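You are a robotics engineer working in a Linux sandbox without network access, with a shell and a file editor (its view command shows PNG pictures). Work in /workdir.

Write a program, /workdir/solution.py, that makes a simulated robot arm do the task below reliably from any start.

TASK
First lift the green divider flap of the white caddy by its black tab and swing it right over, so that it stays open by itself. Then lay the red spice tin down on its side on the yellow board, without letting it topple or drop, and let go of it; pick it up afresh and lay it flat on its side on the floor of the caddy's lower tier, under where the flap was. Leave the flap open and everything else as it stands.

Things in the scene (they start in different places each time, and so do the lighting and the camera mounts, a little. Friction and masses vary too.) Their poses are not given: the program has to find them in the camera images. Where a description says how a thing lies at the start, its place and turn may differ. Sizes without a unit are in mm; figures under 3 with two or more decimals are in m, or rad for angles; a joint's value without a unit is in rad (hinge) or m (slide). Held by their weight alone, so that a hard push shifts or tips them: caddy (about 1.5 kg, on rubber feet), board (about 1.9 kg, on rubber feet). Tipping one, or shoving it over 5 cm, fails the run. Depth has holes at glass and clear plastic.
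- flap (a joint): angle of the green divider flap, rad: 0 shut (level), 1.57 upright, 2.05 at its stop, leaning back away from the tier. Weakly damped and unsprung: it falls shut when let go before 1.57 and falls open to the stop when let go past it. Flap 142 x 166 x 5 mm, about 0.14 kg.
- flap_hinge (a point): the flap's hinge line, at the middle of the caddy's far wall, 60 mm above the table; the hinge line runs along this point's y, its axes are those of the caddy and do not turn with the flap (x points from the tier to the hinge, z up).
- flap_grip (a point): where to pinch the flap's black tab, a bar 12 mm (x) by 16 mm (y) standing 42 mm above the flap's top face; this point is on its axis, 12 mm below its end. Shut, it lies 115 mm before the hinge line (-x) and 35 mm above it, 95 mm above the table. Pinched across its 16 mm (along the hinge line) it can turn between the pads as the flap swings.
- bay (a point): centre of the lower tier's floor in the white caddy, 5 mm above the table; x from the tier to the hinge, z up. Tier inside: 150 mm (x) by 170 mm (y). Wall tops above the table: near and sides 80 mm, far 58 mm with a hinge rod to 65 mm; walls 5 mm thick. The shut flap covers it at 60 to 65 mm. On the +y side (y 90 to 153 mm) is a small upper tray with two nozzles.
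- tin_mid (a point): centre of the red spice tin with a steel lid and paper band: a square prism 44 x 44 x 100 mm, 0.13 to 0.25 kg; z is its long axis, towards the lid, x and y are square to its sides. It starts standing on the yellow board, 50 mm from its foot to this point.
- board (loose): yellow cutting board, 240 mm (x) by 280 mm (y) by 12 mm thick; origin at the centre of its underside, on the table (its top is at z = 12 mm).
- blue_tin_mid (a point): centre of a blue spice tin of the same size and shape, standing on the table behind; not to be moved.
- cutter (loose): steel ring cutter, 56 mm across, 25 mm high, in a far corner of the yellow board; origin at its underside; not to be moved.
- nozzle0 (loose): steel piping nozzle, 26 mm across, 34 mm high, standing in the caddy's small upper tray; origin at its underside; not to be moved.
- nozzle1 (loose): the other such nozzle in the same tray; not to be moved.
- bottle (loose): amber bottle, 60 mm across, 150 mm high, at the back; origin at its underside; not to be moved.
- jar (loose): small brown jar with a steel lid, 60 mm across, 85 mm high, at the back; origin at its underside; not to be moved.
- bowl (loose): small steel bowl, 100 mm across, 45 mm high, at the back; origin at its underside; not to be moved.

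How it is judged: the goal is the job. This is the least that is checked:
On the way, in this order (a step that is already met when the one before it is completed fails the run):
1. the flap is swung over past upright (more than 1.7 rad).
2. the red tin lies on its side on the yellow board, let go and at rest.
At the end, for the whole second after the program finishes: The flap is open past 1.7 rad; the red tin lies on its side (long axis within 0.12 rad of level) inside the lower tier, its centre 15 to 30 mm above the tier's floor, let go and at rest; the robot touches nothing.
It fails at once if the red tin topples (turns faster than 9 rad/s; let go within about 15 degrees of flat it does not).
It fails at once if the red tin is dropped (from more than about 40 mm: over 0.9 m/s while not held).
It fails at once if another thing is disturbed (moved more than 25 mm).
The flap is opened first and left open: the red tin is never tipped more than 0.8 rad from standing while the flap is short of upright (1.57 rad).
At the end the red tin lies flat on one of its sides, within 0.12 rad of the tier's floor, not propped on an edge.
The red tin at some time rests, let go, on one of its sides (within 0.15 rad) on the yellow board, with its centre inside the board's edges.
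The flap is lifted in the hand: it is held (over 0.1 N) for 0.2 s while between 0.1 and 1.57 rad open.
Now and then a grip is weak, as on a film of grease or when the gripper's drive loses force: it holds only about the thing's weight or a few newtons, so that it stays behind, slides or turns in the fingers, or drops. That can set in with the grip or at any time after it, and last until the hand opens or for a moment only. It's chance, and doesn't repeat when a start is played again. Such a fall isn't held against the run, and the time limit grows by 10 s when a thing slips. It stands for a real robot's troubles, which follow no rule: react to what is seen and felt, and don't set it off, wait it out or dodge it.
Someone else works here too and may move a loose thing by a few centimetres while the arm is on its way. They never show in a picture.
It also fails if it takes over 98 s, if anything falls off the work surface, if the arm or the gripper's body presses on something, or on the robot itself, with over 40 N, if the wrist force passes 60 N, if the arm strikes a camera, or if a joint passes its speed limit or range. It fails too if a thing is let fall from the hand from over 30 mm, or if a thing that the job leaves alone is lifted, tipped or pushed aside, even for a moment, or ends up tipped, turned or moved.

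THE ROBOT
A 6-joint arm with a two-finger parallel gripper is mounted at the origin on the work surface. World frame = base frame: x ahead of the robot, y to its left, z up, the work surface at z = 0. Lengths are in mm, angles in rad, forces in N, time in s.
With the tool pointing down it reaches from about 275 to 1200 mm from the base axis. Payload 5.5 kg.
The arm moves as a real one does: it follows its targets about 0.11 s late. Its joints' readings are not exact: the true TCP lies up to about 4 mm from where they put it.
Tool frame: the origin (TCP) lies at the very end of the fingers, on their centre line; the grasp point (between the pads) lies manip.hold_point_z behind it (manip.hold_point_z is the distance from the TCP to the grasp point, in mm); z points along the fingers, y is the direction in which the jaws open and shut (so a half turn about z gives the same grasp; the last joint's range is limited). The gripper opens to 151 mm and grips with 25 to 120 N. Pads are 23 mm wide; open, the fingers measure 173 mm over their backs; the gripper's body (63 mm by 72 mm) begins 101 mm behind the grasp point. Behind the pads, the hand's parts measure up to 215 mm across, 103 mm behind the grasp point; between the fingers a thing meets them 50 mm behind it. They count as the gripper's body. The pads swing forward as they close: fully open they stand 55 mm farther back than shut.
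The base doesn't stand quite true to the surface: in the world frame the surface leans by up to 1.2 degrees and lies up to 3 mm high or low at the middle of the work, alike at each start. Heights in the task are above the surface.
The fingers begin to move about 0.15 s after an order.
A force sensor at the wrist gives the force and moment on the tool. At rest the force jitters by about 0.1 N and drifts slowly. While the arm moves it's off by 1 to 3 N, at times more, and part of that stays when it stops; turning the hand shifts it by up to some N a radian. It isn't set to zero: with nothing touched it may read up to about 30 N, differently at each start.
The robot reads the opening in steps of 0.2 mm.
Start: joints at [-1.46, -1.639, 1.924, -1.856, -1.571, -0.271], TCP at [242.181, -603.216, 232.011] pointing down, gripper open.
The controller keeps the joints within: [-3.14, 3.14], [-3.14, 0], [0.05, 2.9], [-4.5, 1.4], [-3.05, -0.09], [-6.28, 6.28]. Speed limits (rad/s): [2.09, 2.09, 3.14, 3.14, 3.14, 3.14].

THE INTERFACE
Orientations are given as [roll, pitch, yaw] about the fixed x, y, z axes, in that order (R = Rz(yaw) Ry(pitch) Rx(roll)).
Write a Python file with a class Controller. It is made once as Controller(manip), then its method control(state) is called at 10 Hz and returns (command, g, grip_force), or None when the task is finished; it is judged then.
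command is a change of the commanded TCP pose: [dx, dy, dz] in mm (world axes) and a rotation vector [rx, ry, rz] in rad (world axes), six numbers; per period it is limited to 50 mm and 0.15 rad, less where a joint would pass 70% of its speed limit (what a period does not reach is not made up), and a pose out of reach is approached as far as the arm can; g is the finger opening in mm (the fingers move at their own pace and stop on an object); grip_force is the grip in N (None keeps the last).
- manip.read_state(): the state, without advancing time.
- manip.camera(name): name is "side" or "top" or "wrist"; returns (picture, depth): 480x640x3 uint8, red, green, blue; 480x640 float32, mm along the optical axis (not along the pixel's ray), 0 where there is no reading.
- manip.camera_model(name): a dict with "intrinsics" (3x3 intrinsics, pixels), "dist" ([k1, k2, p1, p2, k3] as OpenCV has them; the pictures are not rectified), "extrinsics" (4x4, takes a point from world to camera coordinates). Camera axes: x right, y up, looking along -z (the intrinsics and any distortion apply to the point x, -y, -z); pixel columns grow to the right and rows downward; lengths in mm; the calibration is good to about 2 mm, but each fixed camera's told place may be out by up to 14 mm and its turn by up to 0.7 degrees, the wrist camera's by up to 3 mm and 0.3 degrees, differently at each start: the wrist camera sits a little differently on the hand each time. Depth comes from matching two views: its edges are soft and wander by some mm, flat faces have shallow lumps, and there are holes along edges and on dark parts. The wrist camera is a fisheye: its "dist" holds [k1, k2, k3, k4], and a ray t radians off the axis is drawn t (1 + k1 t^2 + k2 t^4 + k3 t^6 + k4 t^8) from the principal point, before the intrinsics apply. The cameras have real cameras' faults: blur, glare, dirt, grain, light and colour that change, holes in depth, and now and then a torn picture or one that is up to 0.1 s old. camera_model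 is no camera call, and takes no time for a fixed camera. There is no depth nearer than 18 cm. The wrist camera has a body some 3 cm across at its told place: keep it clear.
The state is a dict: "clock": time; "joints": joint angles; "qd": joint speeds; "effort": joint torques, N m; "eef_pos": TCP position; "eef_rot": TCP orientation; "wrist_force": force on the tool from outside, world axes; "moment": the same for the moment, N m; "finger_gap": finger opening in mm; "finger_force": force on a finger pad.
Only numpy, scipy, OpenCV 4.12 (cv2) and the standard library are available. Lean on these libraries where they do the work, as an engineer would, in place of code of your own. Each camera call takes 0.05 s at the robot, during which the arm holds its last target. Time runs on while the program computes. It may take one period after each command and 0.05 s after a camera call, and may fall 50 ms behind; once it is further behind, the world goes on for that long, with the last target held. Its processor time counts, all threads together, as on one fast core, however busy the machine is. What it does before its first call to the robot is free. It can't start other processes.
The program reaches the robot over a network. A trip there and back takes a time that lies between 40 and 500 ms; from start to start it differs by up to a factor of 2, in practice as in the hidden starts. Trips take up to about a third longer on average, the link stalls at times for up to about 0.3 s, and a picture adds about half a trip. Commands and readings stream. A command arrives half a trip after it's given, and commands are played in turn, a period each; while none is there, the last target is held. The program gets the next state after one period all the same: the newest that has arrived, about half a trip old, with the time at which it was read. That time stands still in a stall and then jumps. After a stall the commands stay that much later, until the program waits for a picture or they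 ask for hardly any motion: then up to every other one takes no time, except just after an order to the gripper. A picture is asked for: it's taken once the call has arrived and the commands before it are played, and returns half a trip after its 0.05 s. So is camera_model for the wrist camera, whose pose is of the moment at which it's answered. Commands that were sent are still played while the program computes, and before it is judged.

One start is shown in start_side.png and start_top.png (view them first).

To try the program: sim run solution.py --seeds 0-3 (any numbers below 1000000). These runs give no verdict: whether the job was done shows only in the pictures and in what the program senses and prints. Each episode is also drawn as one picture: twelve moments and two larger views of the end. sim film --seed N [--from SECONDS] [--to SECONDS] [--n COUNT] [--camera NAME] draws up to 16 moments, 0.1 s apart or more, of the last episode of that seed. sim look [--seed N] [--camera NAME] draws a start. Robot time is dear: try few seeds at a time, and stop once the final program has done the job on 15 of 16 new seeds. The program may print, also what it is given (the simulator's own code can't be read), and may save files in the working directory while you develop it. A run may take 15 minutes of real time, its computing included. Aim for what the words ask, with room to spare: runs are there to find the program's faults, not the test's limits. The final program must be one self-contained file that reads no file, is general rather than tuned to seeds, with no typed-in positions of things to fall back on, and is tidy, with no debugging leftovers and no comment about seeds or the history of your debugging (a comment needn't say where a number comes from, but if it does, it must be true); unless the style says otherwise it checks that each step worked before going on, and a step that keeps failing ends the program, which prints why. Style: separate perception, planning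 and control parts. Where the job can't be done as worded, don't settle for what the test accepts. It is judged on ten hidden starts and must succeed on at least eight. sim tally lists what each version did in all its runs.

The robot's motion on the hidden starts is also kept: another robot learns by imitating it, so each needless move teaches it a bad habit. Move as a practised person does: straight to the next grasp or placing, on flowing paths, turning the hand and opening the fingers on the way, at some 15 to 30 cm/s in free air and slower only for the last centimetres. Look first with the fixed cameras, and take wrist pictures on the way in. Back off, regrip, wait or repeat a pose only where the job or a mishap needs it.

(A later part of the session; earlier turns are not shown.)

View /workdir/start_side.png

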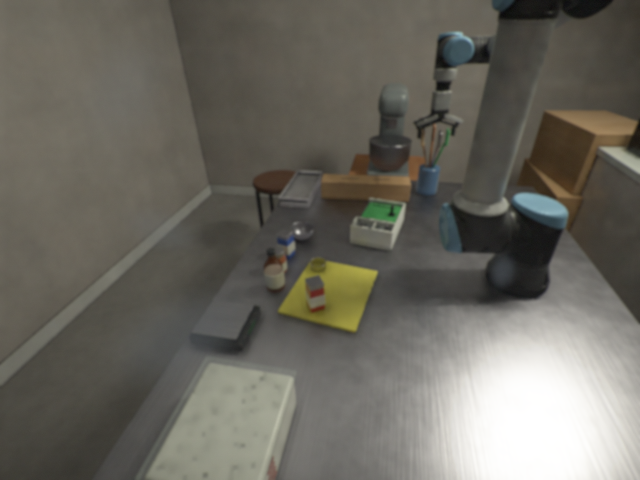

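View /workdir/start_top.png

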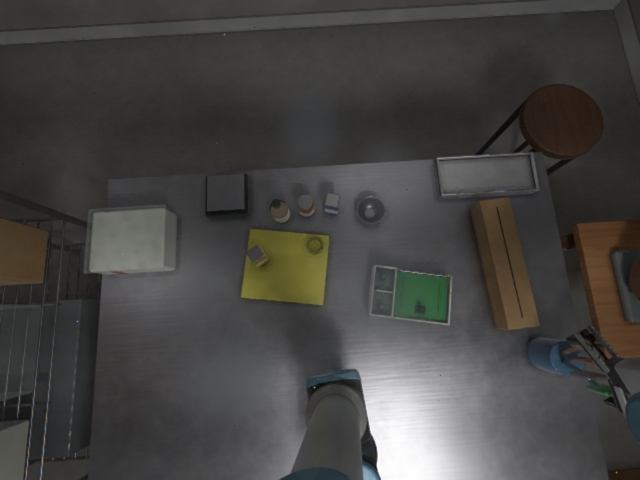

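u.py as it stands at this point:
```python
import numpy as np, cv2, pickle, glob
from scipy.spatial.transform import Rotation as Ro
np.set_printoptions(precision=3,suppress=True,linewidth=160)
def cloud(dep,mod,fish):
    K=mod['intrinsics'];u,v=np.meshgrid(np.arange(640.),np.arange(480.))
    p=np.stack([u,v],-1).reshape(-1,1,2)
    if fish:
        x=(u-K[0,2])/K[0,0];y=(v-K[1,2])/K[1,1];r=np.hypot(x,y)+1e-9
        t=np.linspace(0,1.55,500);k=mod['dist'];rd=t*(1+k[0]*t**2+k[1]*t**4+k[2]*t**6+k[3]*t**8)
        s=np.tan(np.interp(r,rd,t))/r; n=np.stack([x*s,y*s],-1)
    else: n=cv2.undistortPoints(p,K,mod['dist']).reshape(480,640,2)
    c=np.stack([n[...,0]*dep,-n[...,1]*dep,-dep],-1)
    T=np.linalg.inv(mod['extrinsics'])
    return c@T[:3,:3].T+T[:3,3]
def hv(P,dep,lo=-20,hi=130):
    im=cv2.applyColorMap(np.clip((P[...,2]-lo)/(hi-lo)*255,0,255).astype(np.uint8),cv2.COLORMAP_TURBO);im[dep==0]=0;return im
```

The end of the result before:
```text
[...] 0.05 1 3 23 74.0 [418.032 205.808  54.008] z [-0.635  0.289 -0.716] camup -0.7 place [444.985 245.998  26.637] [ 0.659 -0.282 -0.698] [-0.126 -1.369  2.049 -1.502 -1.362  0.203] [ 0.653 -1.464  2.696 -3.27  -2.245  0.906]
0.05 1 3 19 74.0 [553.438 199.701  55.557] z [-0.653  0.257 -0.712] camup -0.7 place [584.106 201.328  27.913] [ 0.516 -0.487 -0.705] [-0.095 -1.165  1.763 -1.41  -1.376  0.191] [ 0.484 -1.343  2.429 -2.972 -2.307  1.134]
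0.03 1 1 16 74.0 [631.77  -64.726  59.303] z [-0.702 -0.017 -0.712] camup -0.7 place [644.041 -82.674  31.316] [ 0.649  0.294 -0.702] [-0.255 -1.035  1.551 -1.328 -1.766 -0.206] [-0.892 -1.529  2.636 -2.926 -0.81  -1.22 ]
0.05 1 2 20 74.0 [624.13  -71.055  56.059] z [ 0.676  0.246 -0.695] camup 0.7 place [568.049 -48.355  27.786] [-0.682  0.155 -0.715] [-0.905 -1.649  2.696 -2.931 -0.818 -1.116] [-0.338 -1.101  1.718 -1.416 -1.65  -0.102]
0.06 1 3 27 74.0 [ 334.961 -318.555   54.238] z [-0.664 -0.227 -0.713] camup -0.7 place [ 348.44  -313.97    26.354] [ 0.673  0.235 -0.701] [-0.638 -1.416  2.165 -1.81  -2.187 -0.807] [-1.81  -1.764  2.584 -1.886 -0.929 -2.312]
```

```bash
cd /workdir; cat > show.py <<'E'
import sys,os
from u import *
fs=sorted(glob.glob('data/r_*'));n=int(sys.argv[1]) if len(sys.argv)>1 else 1
for f in fs[-n:]:
    L=pickle.load(open(f,'rb'));print('==',f)
    for t,e in L['ev']: print('  %.1f'%t,e)
    if len(sys.argv)>2:
        a,b=map(float,sys.argv[2:4]);f0=L['log'][0][0]['wrist_force']
        for st,T,g in L['log']:
            if a<=st['clock']<=b: print('%.2f'%st['clock'],np.round(T[:3,3],1),np.round(st['eef_pos'],1),np.round(st['wrist_force']-f0,1),g,'%.1f %.1f'%(st['finger_gap'],st['finger_force']))
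t=[p[1][...,::-1] for p in L['pics']][:12]
while len(t)%3: t.append(t[0]*0)
cv2.imwrite('m.png',np.vstack([np.hstack(t[i:i+3]) for i in range(0,len(t),3)]))
E
sim run dbg.py --seeds 0; python3 show.py 1 4 11
```

```text
seed 0: ran (28.32 s, 0.33 s of it while the program computed)
  peaks (forces smoothed over 0.04 s; joint_speed as a share of its limit): {'wrist_N': 13.12, 'joint_speed': 0.41}
  printed:
    26.8 done: the flap is open and the tin lies in the lower tier
    /workdir/data/r_1799220470_4193.pkl
seed 0 drawn, picture: /workdir/pics/film_14_0.png
1 run
== data/r_1799220470_4193.pkl
  3.9 mount_error [ 0.69 -0.49  1.99]
  3.9 locate_caddy [551.13 129.91   1.49] -0.286
  3.9 flap_angle 0.06
  3.9 fit_tin [ 494.3  -290.56   61.  ] z[0.   0.02 1.  ] score 0.91
  10.7 mount_error [ 0.81 -0.4   2.65]
  10.7 flap_angle 2.09
  10.7 fit_tin [ 492.9  -289.69   62.48] z[-0.02 -0.01  1.  ] score 1.00
  15.0 flap_angle 2.04
  15.0 fit_tin [ 522.61 -240.44   65.86] z[-0.95 -0.33 -0.01] score 1.00
  15.0 locate_held_tin d[-0.33  0.    1.11] turn 0.003
  15.0 support_height 12.5
  17.1 touch at -1.2 F [-3.08  2.2  15.08]
  18.8 mount_error [ 0.81 -0.56  2.94]
  18.8 flap_angle None
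  18.8 fit_tin [ 521.28 -242.13   33.67] z[0.95 0.32 0.01] score 1.00
  23.2 locate_caddy [550.1  129.62   0.95] -0.294
  23.2 flap_angle 2.07
  23.2 fit_tin [481.47 149.33 126.52] z[ 0.96 -0.28  0.01] score 0.99
  23.2 locate_held_tin d[ 0.35 -0.    0.24] turn 0.001
  23.2 support_height 5.4
  25.6 touch at -0.2 F [-3.63 -0.08 12.62]
  26.8 locate_caddy [556.1  128.69   1.28] -0.250
  26.8 flap_angle 2.00
  26.8 fit_tin [480.67 150.29  27.97] z[-0.97  0.25 -0.01] score 1.00
  26.8 done: the flap is open and the tin lies in the lower tier
4.23 [446.5 164.9 128.5] [449.  166.1 134.5] [-2.8 -0.7 -0.1] 46.0 45.9 0.0
4.34 [443.8 163.7 119.6] [448.8 165.9 134.1] [-3.  -0.6 -0. ] 46.0 45.9 0.0
4.44 [441.2 162.5 107.8] [447.8 165.4 131.4] [-2.5 -0.7  0.5] 46.0 45.9 0.0
4.54 [440.  161.9  96.6] [445.7 164.5 125.1] [-2.5 -0.1  0.3] 46.0 45.9 0.0
4.64 [439.9 161.9  89.1] [443.1 163.3 115.3] [-2.2 -0.8  0.2] 46.0 45.9 0.0
4.73 [439.9 161.9  84.9] [441.2 162.4 105.1] [-2.5 -1.2  0.4] 46.0 45.9 0.0
4.84 [439.9 161.9  83.6] [440.1 162.   94.5] [-2.9 -0.8 -0.3] 46.0 45.9 0.0
4.94 [439.9 161.9  83.5] [439.8 161.9  88. ] [-2.4 -0.5 -0.2] 46.0 45.9 0.0
5.04 [439.9 161.9  83.5] [439.8 161.9  84.8] [-2.9 -1.1 -0.4] 0.0 45.9 0.0
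5.14 [439.9 161.9  83.5] [439.8 161.9  83.7] [-3.  -0.8 -0.4] 0.0 45.9 0.0
5.23 [439.9 161.9  83.5] [439.9 161.9  83.5] [-2.9 -0.9  0.3] 0.0 45.9 0.0
5.34 [439.9 161.9  83.5] [439.9 161.9  83.5] [-2.8 -0.9  0.2] 0.0 33.0 0.0
5.44 [439.9 161.9  83.5] [440.  161.9  83.5] [-3.1 -0.7  0.3] 0.0 17.0 0.0
5.53 [440.4 161.8  85.5] [440.  161.9  83.7] [-6.6 -0.9  6. ] 0.0 14.6 24.9
5.64 [441.5 161.4  89.5] [440.  161.9  83.7] [-6.4 -0.8  5.7] 0.0 14.6 24.9
5.73 [443.4 160.8  95.3] [440.  161.9  84.2] [-1.8 -0.5 -1. ] 0.0 14.6 24.8
5.83 [446.5 159.8 102.8] [440.6 161.6  86.6] [-0.1 -0.4 -4.4] 0.0 14.6 24.9
5.94 [451.  158.4 111.9] [442.1 161.2  91.4] [ 1.  -0.5 -5.2] 0.0 14.6 24.9
6.04 [457.4 156.5 122.3] [444.4 160.4  97.8] [ 0.2 -0.7 -5. ] 0.0 14.6 24.9
6.14 [464.7 154.3 131.8] [447.9 159.3 105.8] [-1.8 -0.4 -4.7] 0.0 14.6 24.9
6.23 [473.  151.8 140.5] [452.5 157.9 114.4] [-3.6 -1.2 -4. ] 0.0 14.6 24.9
6.34 [482.  149.1 148.2] [459.6 155.7 125.1] [-3.9 -1.6 -3.5] 0.0 14.6 24.9
6.44 [491.8 146.1 154.9] [467.3 153.3 134.3] [-4.1 -1.7 -4.4] 0.0 14.6 24.9
6.54 [502.2 143.  160.5] [475.7 150.8 142.7] [-5.  -2.9 -3.5] 0.0 14.6 24.9
6.63 [513.1 139.8 164.8] [484.1 148.2 149.5] [-5.3 -2.6 -3. ] 0.0 14.6 24.9
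6.73 [524.3 136.5 168. ] [494.  145.2 155.9] [-6.2 -3.7 -1.5] 0.0 14.6 24.9
6.84 [535.8 133.1 169.9] [505.4 141.8 161.6] [-4.8 -3.3 -0.1] 0.0 14.6 24.9
6.94 [547.4 129.6 170.5] [515.7 138.7 165.4] [-6.9 -3.   0.3] 0.0 14.6 24.9
7.04 [558.9 126.2 169.9] [526.8 135.4 168.3] [-6.9 -3.6  2.1] 0.0 14.6 24.9
7.14 [570.4 122.8 168.1] [538.3 132.  169.9] [-7.1 -3.5  4.1] 0.0 14.6 25.0
7.24 [581.6 119.5 164.9] [549.9 128.5 170.4] [-6.5 -4.1  3.4] 0.0 14.6 25.1
7.34 [592.4 116.2 160.6] [561.6 125.  169.5] [-5.4 -5.3  5.1] 0.0 14.6 25.1
7.43 [601.  113.6 156.2] [572.1 121.9 167.7] [-6.  -4.7  5.7] 0.0 14.6 25.2
7.54 [607.6 111.6 152.1] [584.2 118.3 164.1] [-4.9 -4.7  6. ] 0.0 14.6 25.2
7.64 [612.4 110.2 148.7] [594.2 115.3 159.8] [-4.2 -5.6  6.4] 0.0 14.6 25.3
7.73 [615.5 109.2 146.4] [601.8 113.  155.8] [-3.7 -4.6  6.8] 0.0 14.6 25.4
7.84 [617.  108.7 145.2] [608.6 110.9 151.6] [-2.7 -4.8  6.6] 0.0 14.6 25.4
7.94 [617.  108.7 145.2] [613.  109.6 148.5] [-2.7 -4.4  6.7] 0.0 14.6 25.4
8.04 [617.  108.7 145.2] [615.7 108.7 146.4] [-2.6 -3.8  5.5] 46.0 14.6 25.3
8.14 [617.  108.7 145.2] [616.8 108.4 145.5] [-2.7 -3.9  6. ] 46.0 14.6 25.3
8.24 [617.  108.7 145.2] [617.  108.4 145.4] [-3.2 -3.8  5.6] 46.0 14.6 25.2
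8.34 [617.6 108.5 146.1] [617.  108.6 145.2] [-2.7 -0.6  2.1] 46.0 26.1 0.0
8.44 [620.5 107.6 150.7] [617.  108.6 145.2] [-2.8 -0.7  1.9] 46.0 42.1 0.0
8.54 [626.8 105.3 160.4] [617.2 108.6 145.5] [-2.5 -0.7  1.6] 46.0 45.9 0.0
8.64 [634.1  98.9 172.5] [618.5 108.2 147.7] [-3.  -1.3  0.9] 46.0 45.9 0.0
8.74 [638.6  85.5 181.5] [622.4 106.9 153.8] [-2.4 -0.5  1. ] 74.0 45.9 0.0
8.84 [638.2  65.3 184.2] [628.7 103.1 163.9] [-3.1 -0.1  0.8] 74.0 45.9 0.0
8.93 [633.8  39.8 181.7] [634.6  95.5 173.8] [-3.8  0.1  2.1] 74.0 45.9 0.0
9.04 [628.1  12.7 177.7] [638.1  79.3 181.5] [-2.4 -0.2  3.2] 74.0 57.6 0.0
9.13 [622.4 -14.4 173.6] [637.1  59.9 183.1] [-1.6 -0.5  3.2] 74.0 72.4 0.0
9.24 [616.7 -41.5 169.5] [632.4  32.5 180.4] [-2.2 -0.3  1.3] 74.0 74.1 0.0
9.33 [611.  -68.6 165.4] [627.4   8.  176.9] [-1.8 -0.9  1.1] 74.0 74.1 0.0
9.44 [605.4 -95.7 161.3] [621.2 -21.3 172.5] [-2.7 -0.2  3.1] 74.0 74.1 0.0
9.54 [ 599.7 -122.8  157.2] [615.6 -48.4 168.4] [-2.3 -1.3  0.4] 74.0 74.1 0.0
9.64 [ 594.  -149.9  153.1] [611.4 -67.6 165.4] [-1.1  0.   2.6] 74.0 74.1 0.0
9.74 [ 588.3 -177.   149. ] [606.8 -89.9 162.2] [-2.6 -0.3  1.9] 74.0 74.1 0.0
9.84 [ 582.6 -204.1  144.9] [ 601.3 -116.3  158.2] [-2.7 -0.5  2.5] 74.0 74.1 0.0
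9.94 [ 576.9 -231.2  140.8] [ 595.6 -143.3  154.1] [-3.   0.1  0.9] 74.0 74.1 0.0
10.04 [ 571.5 -257.   136.8] [ 589.9 -170.4  149.9] [-2.6  0.1  1.4] 74.0 74.1 0.0
10.14 [ 567.2 -277.5  133.8] [ 584.2 -197.5  145.8] [-2.4 -0.1  0.7] 74.0 74.1 0.0
10.24 [ 564.6 -290.1  131.8] [ 578.6 -224.5  141.8] [-4.2  0.1  2.5] 74.0 74.1 0.0
10.34 [ 563.5 -295.1  131.1] [ 573.2 -250.2  137.9] [-2.9 -2.4  1. ] 74.0 74.1 0.0
10.44 [ 563.4 -295.7  131. ] [ 568.6 -271.5  134.6] [-3.3 -1.3  1.7] 74.0 74.1 0.0
10.54 [ 563.4 -295.7  131. ] [ 565.5 -285.9  132.4] [-2.1 -2.9  2. ] 74.0 74.1 0.0
10.64 [ 563.4 -295.7  131. ] [ 563.9 -293.1  131.3] [-2.6 -2.9  1.6] 74.0 74.1 0.0
10.73 [ 562.6 -295.7  130.3] [ 563.5 -295.2  131. ] [-2.7 -1.5  1.7] 74.0 74.1 0.0
```

View /workdir/pics/film_14_0.png

View /workdir/m.png

```bash
cd /workdir; python3 show.py 1 11 28 | tail -n +26
```

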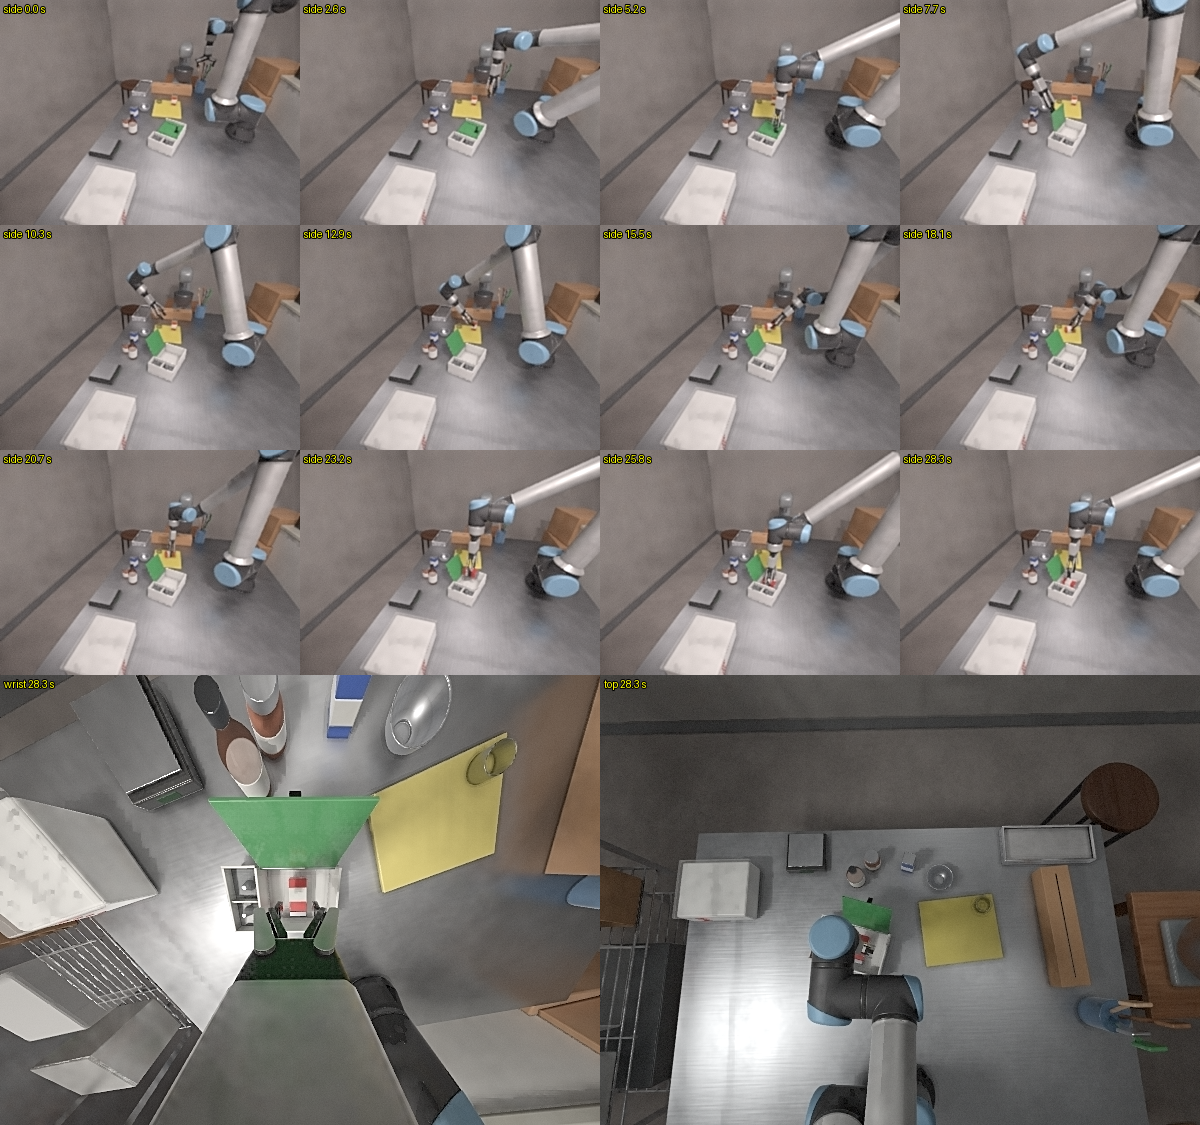

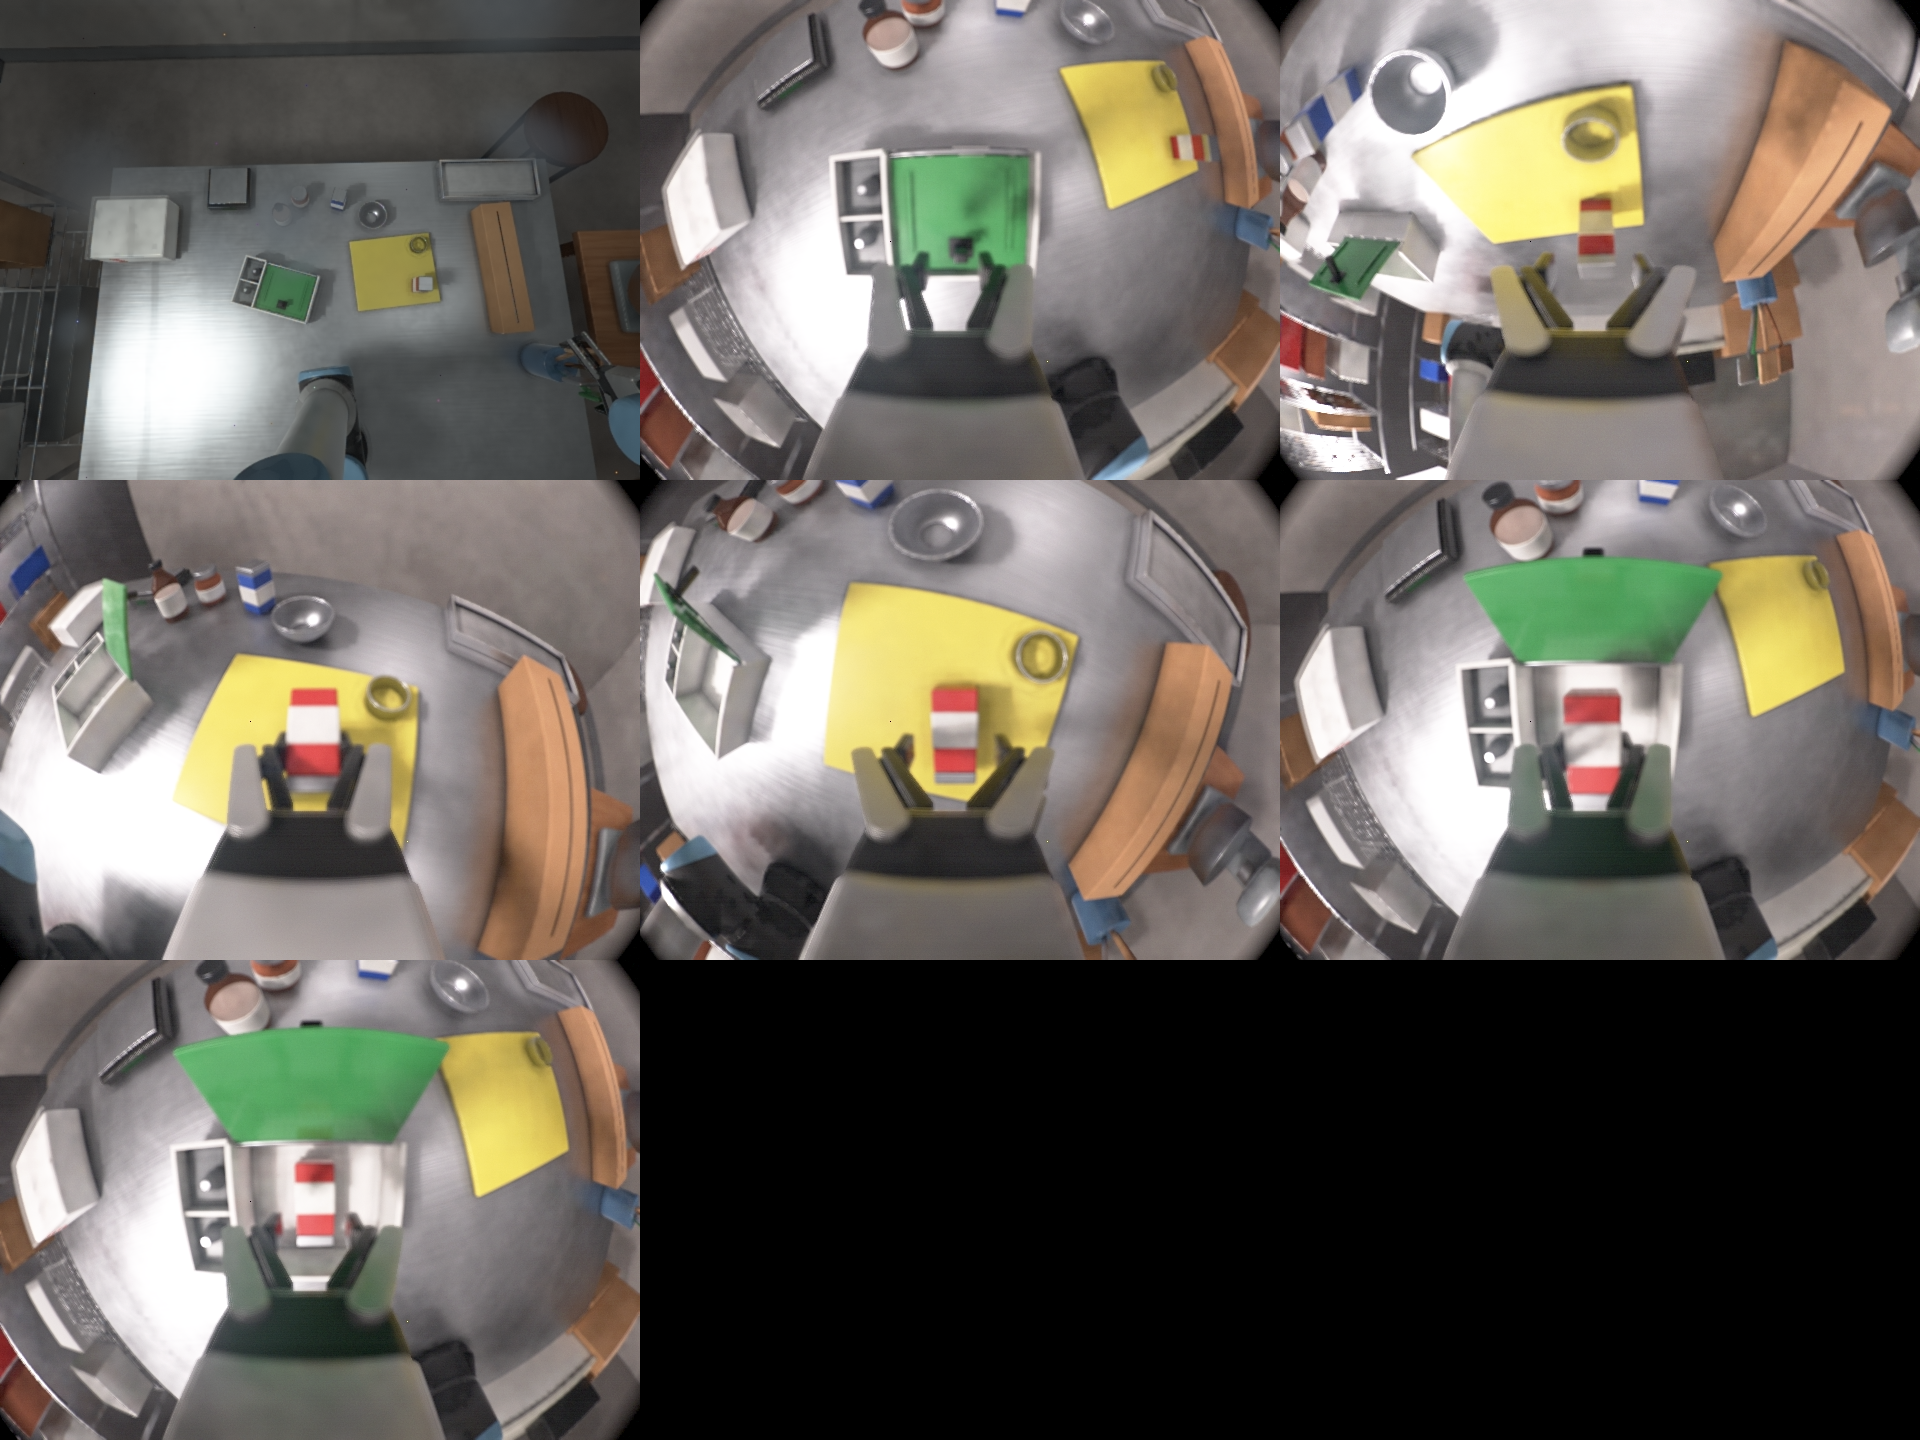

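```text
  26.8 done: the flap is open and the tin lies in the lower tier
11.10 [ 558.7 -295.3  126.9] [ 563.4 -295.8  131. ] [-2.6 -1.1  2.2] 74.0 74.1 0.0
11.20 [ 550.9 -294.5  119.8] [ 563.1 -295.7  130.7] [-2.5 -0.8  2.1] 74.0 74.1 0.0
11.29 [ 540.  -293.5  109.6] [ 561.3 -295.6  129.1] [-2.7 -1.4  2.3] 74.0 74.1 0.0
11.40 [ 528.  -292.5   97.9] [ 555.7 -295.1  124.1] [-1.9 -1.6  2.4] 74.0 74.1 0.0
11.50 [ 516.6 -291.6   86.5] [ 547.1 -294.3  116. ] [-2.2 -1.4  1. ] 74.0 74.1 0.0
11.60 [ 506.1 -290.7   75.8] [ 535.9 -293.3  105.4] [-3.1 -1.4  2.3] 74.0 74.1 0.0
11.69 [ 497.1 -290.    66.7] [ 525.3 -292.4   95. ] [-3.  -2.2  2.9] 74.0 74.1 0.0
11.80 [ 490.6 -289.5   60.2] [ 513.3 -291.4   83. ] [-3.5 -1.2  1.9] 74.0 74.1 0.0
11.90 [ 487.1 -289.2   56.6] [ 503.8 -290.6   73.5] [-2.1 -1.7  1.9] 74.0 74.1 0.0
11.99 [ 485.8 -289.1   55.3] [ 496.3 -289.9   65.9] [-2.8 -1.2  1.7] 74.0 74.1 0.0
12.10 [ 485.6 -289.1   55.1] [ 490.  -289.4   59.7] [-3.  -1.3  1.4] 74.0 74.1 0.0
12.20 [ 485.6 -289.1   55.1] [ 487.  -289.2   56.6] [-2.8 -1.4  2.1] 0.0 74.1 0.0
12.29 [ 485.6 -289.1   55.1] [ 485.9 -289.1   55.5] [-3.1 -1.   1.8] 0.0 74.1 0.0
12.40 [ 485.6 -289.1   55.1] [ 485.6 -289.1   55.2] [-3.  -1.   2.3] 0.0 74.1 0.0
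12.49 [ 485.6 -289.1   55.1] [ 485.6 -289.1   55.2] [-2.9 -1.   2.2] 0.0 63.8 0.0
12.60 [ 485.6 -289.1   55.1] [ 485.6 -289.2   55.1] [-2.8 -4.1  2.8] 0.0 46.4 0.0
12.70 [ 485.6 -289.1   55.6] [ 485.7 -289.2   55.3] [-2.7 -0.8  5.3] 0.0 43.5 25.9
12.80 [ 485.6 -289.1   58.3] [ 485.6 -289.2   55.3] [-2.8 -0.8  5.4] 0.0 43.5 25.9
12.90 [ 485.5 -289.2   64. ] [ 485.6 -289.2   55.4] [-2.7 -1.1  0.7] 0.0 43.5 25.6
13.00 [ 485.8 -288.8   71.4] [ 485.5 -289.    56.5] [-2.5 -1.5  0. ] 0.0 43.5 25.6
13.10 [ 486.9 -287.6   77.5] [ 485.4 -289.    60. ] [-2.5 -0.8 -0.5] 0.0 43.5 25.6
13.20 [ 488.8 -285.3   80.2] [ 485.6 -288.9   65.9] [-2.6 -1.2  0.3] 0.0 43.5 25.6
13.30 [ 491.5 -282.1   79.8] [ 486.2 -288.3   72.4] [-1.9 -1.5 -0.6] 0.0 43.5 25.6
13.40 [ 494.5 -278.6   78.2] [ 487.6 -286.8   77.3] [-2.3 -1.4  0. ] 0.0 43.5 25.6
13.50 [ 497.5 -275.1   76.6] [ 489.7 -284.3   79.1] [-2.7 -1.2 -0. ] 0.0 43.5 25.6
13.60 [ 500.5 -271.6   75. ] [ 492.3 -281.1   78.7] [-3.1 -1.4 -0.6] 0.0 43.5 25.6
13.70 [ 503.6 -268.1   73.4] [ 495.1 -277.6   77.3] [-3.2 -1.8 -0.3] 0.0 43.5 25.6
13.79 [ 506.6 -264.6   71.8] [ 497.8 -274.3   75.9] [-4.1 -2.7  0.2] 0.0 43.5 25.6
13.90 [ 509.6 -261.1   70.2] [ 501.  -270.5   74.1] [-4.3 -2.3 -0.4] 0.0 43.5 25.6
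14.00 [ 512.6 -257.6   68.6] [ 504.  -267.    72.5] [-3.7 -1.3 -0. ] 0.0 43.5 25.7
14.09 [ 515.6 -254.1   67. ] [ 506.8 -263.7   70.9] [-4.5 -1.6 -0.5] 0.0 43.5 25.7
14.20 [ 518.6 -250.6   65.4] [ 510.  -259.9   69.1] [-3.8 -1.6 -1.6] 0.0 43.5 25.7
14.30 [ 521.6 -247.1   63.8] [ 513.  -256.4   67.4] [-3.7 -1.6 -1.7] 0.0 43.5 25.7
14.40 [ 524.5 -243.7   62.2] [ 516.  -252.8   65.7] [-3.2 -2.9 -2.4] 0.0 43.5 25.7
14.50 [ 526.9 -240.9   61. ] [ 519.  -249.1   63.9] [-3.5 -1.3 -2. ] 0.0 43.5 25.7
14.60 [ 528.4 -239.2   60.1] [ 522.  -245.5   62.2] [-3.6 -1.7 -2.7] 0.0 43.5 25.7
14.69 [ 529.1 -238.4   59.8] [ 524.4 -242.4   60.8] [-3.6 -2.1 -3.5] 0.0 43.5 25.7
14.80 [ 529.2 -238.3   59.7] [ 526.7 -239.9   59.8] [-3.7 -2.3 -3.3] 0.0 43.5 25.7
14.90 [ 529.2 -238.3   59.7] [ 528.  -238.7   59.4] [-3.8 -2.4 -4.1] 0.0 43.5 25.7
15.00 [ 529.1 -238.3   58.8] [ 528.7 -238.3   59.4] [-3.5 -2.2 -4.1] 0.0 43.5 25.7
15.25 [ 529.1 -238.3   55.1] [ 529.1 -238.2   59.6] [-3.  -2.  -3.1] 0.0 43.5 25.7
15.35 [ 529.  -238.4   48.7] [ 529.1 -238.2   59.2] [-3.  -2.3 -3.1] 0.0 43.5 25.7
15.45 [ 528.9 -238.4   41.1] [ 529.1 -238.3   57.1] [-2.7 -1.6 -2.7] 0.0 43.5 25.7
15.55 [ 528.9 -238.4   34.7] [ 529.  -238.4   52.5] [-2.9 -2.7 -3.5] 0.0 43.5 25.7
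15.65 [ 528.9 -238.4   30.8] [ 528.9 -238.5   45.9] [-2.2 -2.8 -3.7] 0.0 43.5 25.7
15.75 [ 528.9 -238.4   28.7] [ 528.8 -238.4   38.9] [-2.2 -2.3 -3.9] 0.0 43.5 25.7
15.85 [ 529.  -238.4   27.7] [ 528.8 -238.3   33.5] [-2.9 -1.9 -3.7] 0.0 43.5 25.7
15.95 [ 529.  -238.4   27.5] [ 528.8 -238.2   30.2] [-2.7 -1.6 -3.8] 0.0 43.5 25.7
16.05 [ 529.  -238.4   27.5] [ 528.9 -238.3   28.4] [-2.9 -2.2 -3.6] 0.0 43.5 25.7
16.15 [ 529.  -238.4   27.1] [ 528.9 -238.3   27.6] [-2.8 -2.  -3.7] 0.0 43.5 25.7
16.25 [ 529.  -238.4   26.7] [ 528.9 -238.3   27.4] [-2.8 -2.  -3.5] 0.0 43.5 25.7
16.34 [ 529.  -238.4   26.3] [ 528.9 -238.3   27.2] [-2.8 -2.1 -3.5] 0.0 43.5 25.7
16.40 [ 529.  -238.4   26.2] [ 528.9 -238.3   27.1] [-3.4 -2.2 -2.5] 0.0 43.5 26.6
16.55 [ 529.  -238.4   25.8] [ 529.  -238.4   26.6] [-3.3 -1.1 -0.8] 0.0 43.7 10.8
16.65 [ 529.  -238.4   25.4] [ 529.  -238.4   26.3] [-3.3 -1.3 -0.8] 0.0 43.7 10.7
16.75 [ 529.  -238.4   25.1] [ 529.  -238.4   26. ] [-3.4 -1.1 -0.9] 0.0 43.7 10.7
16.85 [ 529.  -238.4   24.8] [ 529.  -238.3   25.7] [-3.2 -1.2 -0.8] 0.0 43.7 10.7
16.94 [ 529.  -238.4   24.5] [ 529.  -238.4   25.4] [-3.3 -1.5 -1. ] 0.0 43.7 10.7
17.05 [ 529.  -238.4   25.4] [ 529.2 -238.5   25.3] [-4.9 -0.6  6.5] 0.0 43.5 27.0
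17.15 [ 529.  -238.4   25.4] [ 529.4 -238.7   25.3] [-6.5  0.2 11.6] 74.0 43.5 27.5
17.24 [ 529.  -238.4   25.4] [ 529.4 -238.7   25.4] [-1.4 -2.1  1.9] 74.0 43.5 26.5
17.34 [ 529.  -238.4   25.4] [ 529.1 -238.5   25.4] [-2.5 -2.4 -2.2] 74.0 43.5 26.2
17.45 [ 528.9 -238.4   25.7] [ 529.  -238.4   25.5] [-3.  -2.1 -1.6] 74.0 55.0 0.0
17.55 [ 528.7 -238.5   26.9] [ 529.  -238.4   25.5] [-2.8 -2.2 -1.8] 74.0 71.0 0.0
17.65 [ 528.2 -238.7   29.5] [ 529.  -238.4   25.5] [-3.  -2.3 -2.3] 74.0 74.1 0.0
17.75 [ 527.4 -238.9   33.6] [ 528.7 -238.3   25.9] [-3.5 -2.2 -2.3] 74.0 74.1 0.0
17.85 [ 526.5 -239.3   38.4] [ 528.3 -238.2   27.1] [-3.4 -1.9 -2.9] 74.0 74.1 0.0
17.95 [ 525.5 -239.6   43.4] [ 527.5 -238.1   29.5] [-4.1 -1.3 -1.7] 74.0 74.1 0.0
18.05 [ 524.6 -239.9   48.4] [ 526.6 -238.4   33.3] [-4.3 -2.5 -1.7] 74.0 74.1 0.0
18.15 [ 523.7 -240.3   53.2] [ 525.7 -238.8   38.2] [-4.5 -2.6 -1.7] 74.0 74.1 0.0
18.24 [ 522.9 -240.5   57. ] [ 524.9 -239.2   42.8] [-4.7 -3.3 -1.8] 74.0 74.1 0.0
18.35 [ 522.5 -240.7   59.5] [ 524.  -239.7   48.5] [-3.3 -2.3 -0. ] 74.0 74.1 0.0
18.45 [ 522.3 -240.8   60.5] [ 523.4 -240.2   53.4] [-3.8 -2.1 -0.2] 74.0 74.1 0.0
18.55 [ 522.2 -240.8   60.7] [ 523.1 -240.5   57.3] [-3.5 -1.8  0.4] 74.0 74.1 0.0
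18.65 [ 522.2 -240.8   60.7] [ 522.9 -240.7   59.6] [-3.2 -1.6 -0.5] 74.0 74.1 0.0
18.75 [ 522.2 -240.9   59.8] [ 522.6 -240.7   60.5] [-3.4 -2.3 -0.1] 74.0 74.1 0.0
19.06 [ 521.9 -241.2   55.5] [ 522.3 -240.8   60.7] [-3.9 -2.5  0. ] 74.0 74.1 0.0
19.16 [ 521.6 -241.6   47.1] [ 522.2 -240.9   60.3] [-4.1 -2.3  0.2] 74.0 74.1 0.0
19.26 [ 521.4 -242.    35.8] [ 522.2 -241.2   58. ] [-4.4 -2.2  0.3] 74.0 74.1 0.0
19.36 [ 521.3 -242.1   25.4] [ 522.  -241.6   52.3] [-4.3 -2.8 -0.5] 74.0 74.1 0.0
19.46 [ 521.3 -242.    19. ] [ 521.8 -241.9   43. ] [-4.2 -2.1  0.4] 74.0 74.1 0.0
19.56 [ 521.3 -242.    16.2] [ 521.5 -242.1   32.4] [-3.3 -2.7 -0.3] 74.0 74.1 0.0
19.66 [ 521.4 -242.    15.6] [ 521.3 -242.    23.7] [-4.2 -1.7 -0.4] 74.0 74.1 0.0
19.76 [ 521.4 -242.    15.6] [ 521.2 -241.9   18.4] [-3.9 -2.4 -0.5] 74.0 74.1 0.0
19.86 [ 521.4 -242.    15.6] [ 521.2 -241.9   16.2] [-3.9 -2.5 -0.2] 0.0 74.1 0.0
19.96 [ 521.4 -242.    15.6] [ 521.3 -241.9   15.6] [-3.8 -2.2  0.2] 0.0 74.1 0.0
20.05 [ 521.4 -242.    15.6] [ 521.4 -242.    15.7] [-4.  -2.3 -0.1] 0.0 74.1 0.0
20.16 [ 521.4 -242.    15.6] [ 521.4 -242.    15.6] [-3.6 -2.1 -0.1] 0.0 60.9 0.0
20.26 [ 521.4 -242.    15.6] [ 521.4 -242.    15.6] [-3.7 -2.1  0.1] 0.0 44.9 0.0
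20.36 [ 521.3 -242.    16.1] [ 521.6 -242.1   15.8] [-4.  -1.6  2.9] 0.0 43.5 26.0
20.46 [ 521.3 -242.    18.7] [ 521.5 -242.1   15.8] [-3.8 -1.8  2.7] 0.0 43.5 26.0
20.55 [ 521.3 -241.9   24.6] [ 521.4 -242.    15.9] [-3.8 -2.5 -1.4] 0.0 43.5 25.7
20.66 [ 521.1 -239.9   33.9] [ 521.2 -241.8   17.1] [-3.5 -2.4 -2.5] 0.0 43.5 25.6
20.75 [ 520.4 -233.5   46. ] [ 521.1 -241.8   20.4] [-4.2 -2.4 -2.4] 0.0 43.5 25.7
20.85 [ 519.2 -221.9   59.5] [ 521.  -241.    27.3] [-3.7 -2.9 -1.7] 0.0 43.5 25.7
20.95 [ 517.5 -206.    73.9] [ 520.7 -237.6   37.2] [-4.1 -3.3 -1.9] 0.0 43.5 25.7
21.06 [ 515.8 -188.5   88.6] [ 519.8 -228.9   50.6] [-3.8 -3.9 -2.1] 0.0 43.5 25.7
21.16 [ 514.  -171.   103.4] [ 518.6 -215.9   64.4] [-3.2 -2.9 -1.7] 0.0 43.5 25.7
21.26 [ 512.2 -153.4  118.1] [ 517.  -199.8   78.8] [-2.5 -2.6 -1.5] 0.0 43.5 25.7
21.36 [ 510.4 -135.8  132.7] [ 515.3 -182.5   93.6] [-3.8 -1.9 -0.8] 0.0 43.5 25.7
21.45 [ 508.5 -117.4  145.1] [ 513.7 -166.5  107.1] [-3.8 -2.5 -1.6] 0.0 43.5 25.7
21.56 [506.5 -97.6 153.6] [ 511.7 -147.4  122.9] [-4.5 -1.6 -2.3] 0.0 43.5 25.7
21.66 [504.4 -76.2 157.8] [ 510.  -129.5  136.6] [-4.  -1.2 -1.9] 0.0 43.5 25.7
21.76 [502.1 -53.7 158.8] [ 508.2 -110.6  147.6] [-3.4 -1.3 -0.4] 0.0 43.5 25.7
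21.86 [499.7 -30.8 158.8] [506.1 -90.2 154.6] [-2.9 -2.5 -0.2] 0.0 43.5 25.7
21.96 [497.4  -7.9 158.6] [503.9 -68.4 157.8] [-3.  -0.7 -1.1] 0.0 43.5 25.7
22.06 [495.1  14.7 157.2] [501.5 -45.9 158.6] [-3.4 -1.9 -1.3] 0.0 43.5 25.7
22.16 [492.9  36.8 153.4] [499.1 -23.  158.6] [-4.2 -0.8 -2.5] 0.0 43.5 25.7
22.26 [490.7  58.4 147. ] [496.9  -0.3 157.9] [-3.9 -1.4 -0.6] 0.0 43.5 25.7
22.36 [488.5  79.5 138.6] [494.6  22.1 155.6] [-3.7  0.  -1.6] 0.0 43.5 25.7
22.46 [486.4 100.6 129.6] [492.4  44.  150.9] [-3.7 -0.2 -1.4] 0.0 43.5 25.7
22.56 [484.4 120.5 121.2] [490.2  65.5 143.8] [-3.2 -1.2 -1. ] 0.0 43.5 25.7
22.66 [482.8 136.1 114.5] [488.   86.6 135.4] [-3.6 -0.8 -1.2] 0.0 43.5 25.7
22.76 [481.8 145.5 110.5] [485.9 107.2 126.7] [-3.5 -0.3 -0.9] 0.0 43.5 25.7
22.86 [481.5 149.1 109. ] [483.9 125.2 119. ] [-1.8  1.  -2.5] 0.0 43.5 25.7
22.96 [481.4 149.6 108.8] [482.4 138.5 113.3] [-3.8  0.9 -2.6] 0.0 43.5 25.7
23.06 [481.4 149.6 108.8] [481.5 146.  110.1] [-3.4 -0.1 -1.4] 0.0 43.5 25.7
23.16 [481.3 149.6 107.8] [481.2 148.8 108.9] [-3.1 -0.  -1.8] 0.0 43.5 25.7
23.46 [480.9 149.8 103.3] [481.3 149.6 108.6] [-2.9 -0.6 -1.4] 0.0 43.5 25.7
23.56 [480.5 150.   93.9] [481.3 149.6 108.2] [-2.6 -0.7 -1.3] 0.0 43.5 25.7
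23.66 [480.2 150.2  80.1] [481.2 149.7 105.9] [-3.3 -0.9 -1.2] 0.0 43.5 25.7
23.76 [480.2 150.3  64.1] [480.9 149.8  99.5] [-2.9 -0.2 -0.4] 0.0 43.5 25.7
23.81 [480.3 150.4  48.8] [480.8 149.9  94.7] [-2.  -0.3 -0.7] 0.0 43.5 25.7
23.96 [480.4 150.4  35.6] [480.4 150.2  74.4] [-1.6 -0.7 -1.5] 0.0 43.5 25.7
24.06 [480.6 150.5  25.4] [480.3 150.3  58.9] [-3.2 -0.3 -2.6] 0.0 43.5 25.7
24.06 [480.6 150.5  18.7] [480.3 150.3  58.9] [-3.2 -0.3 -2.6] 0.0 43.5 25.7
24.06 [480.7 150.5  14.6] [480.3 150.3  58.9] [-3.2 -0.3 -2.6] 0.0 43.5 25.7
24.36 [480.7 150.6  12.3] [480.1 150.4  35.5] [-2.8 -0.7 -1.7] 0.0 43.5 25.7
24.46 [480.7 150.6  11.3] [480.7 150.4  32.3] [-3.2 -0.9 -0.3] 0.0 43.5 25.7
24.55 [480.7 150.6  10.9] [480.5 150.5  25.2] [-2.6 -0.6 -1.7] 0.0 43.5 25.7
24.65 [480.7 150.6  10.9] [480.4 150.5  18.7] [-3.4 -0.5 -1.8] 0.0 43.5 25.7
24.76 [480.7 150.6  10.9] [480.4 150.5  14.4] [-3.3 -0.5 -2.2] 0.0 43.5 25.7
24.86 [480.7 150.6  10.9] [480.5 150.5  12.2] [-2.4 -0.5 -1.8] 0.0 43.5 25.7
24.96 [480.7 150.6  10.5] [480.4 150.6  11.2] [-3.  -0.5 -1.8] 0.0 43.5 25.7
25.06 [480.7 150.6  10.1] [480.5 150.5  10.9] [-2.6 -0.8 -1.5] 0.0 43.5 25.7
25.16 [480.7 150.6   9.8] [480.6 150.5  10.7] [-2.7 -0.9 -1.5] 0.0 43.5 25.7
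25.26 [480.7 150.6   9.4] [480.6 150.5  10.3] [-2.8 -0.7 -1.7] 0.0 43.5 25.7
25.36 [480.7 150.6   9.1] [480.6 150.6  10. ] [-2.7 -0.6 -1.8] 0.0 43.5 25.7
25.46 [480.7 150.6   9.8] [480.7 150.6   9.7] [-4.8 -0.6  4.3] 0.0 43.5 26.3
25.56 [480.7 150.6   9.8] [481.  150.6   9.7] [-6.4 -0.4 11. ] 60.0 43.5 26.9
25.66 [480.7 150.6   9.8] [481.1 150.6   9.7] [-1.7 -0.1  1.6] 60.0 43.5 25.9
25.76 [480.7 150.6   9.8] [480.8 150.5   9.9] [-2.6 -0.5 -0.3] 60.0 43.5 25.7
25.86 [480.7 150.6  11.1] [480.7 150.6   9.8] [-2.9 -0.4  0.5] 60.0 53.8 0.0
25.96 [480.7 150.5  17.8] [480.8 150.5   9.9] [-3.  -0.8  0.2] 60.0 60.0 0.0
26.06 [480.6 150.4  32.7] [480.7 150.5  10.2] [-3.  -0.8  0.4] 60.0 60.0 0.0
26.16 [480.4 150.3  54.3] [480.5 150.5  13. ] [-2.4 -1.2 -1.4] 60.0 60.0 0.0
26.26 [480.3 150.2  75.5] [480.3 150.4  21.5] [-2.9 -0.8 -1.3] 60.0 60.0 0.0
26.35 [480.2 150.1  89.5] [480.3 150.3  35.7] [-2.4 -1.4 -1.2] 60.0 60.0 0.0
26.46 [480.2 150.   95.5] [480.6 150.2  57.8] [-2.6 -0.7 -0.1] 60.0 60.0 0.0
26.56 [480.2 150.   96.5] [480.8 150.1  76.9] [-2.3 -0.4  0.6] 60.0 60.0 0.0
26.66 [480.2 150.   96.5] [480.8 150.1  89.4] [-2.8  0.5  1.5] 60.0 60.0 0.0
26.76 [480.2 150.   96.5] [480.6 150.1  95. ] [-2.8 -1.1  0.2] None 60.0 0.0
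```

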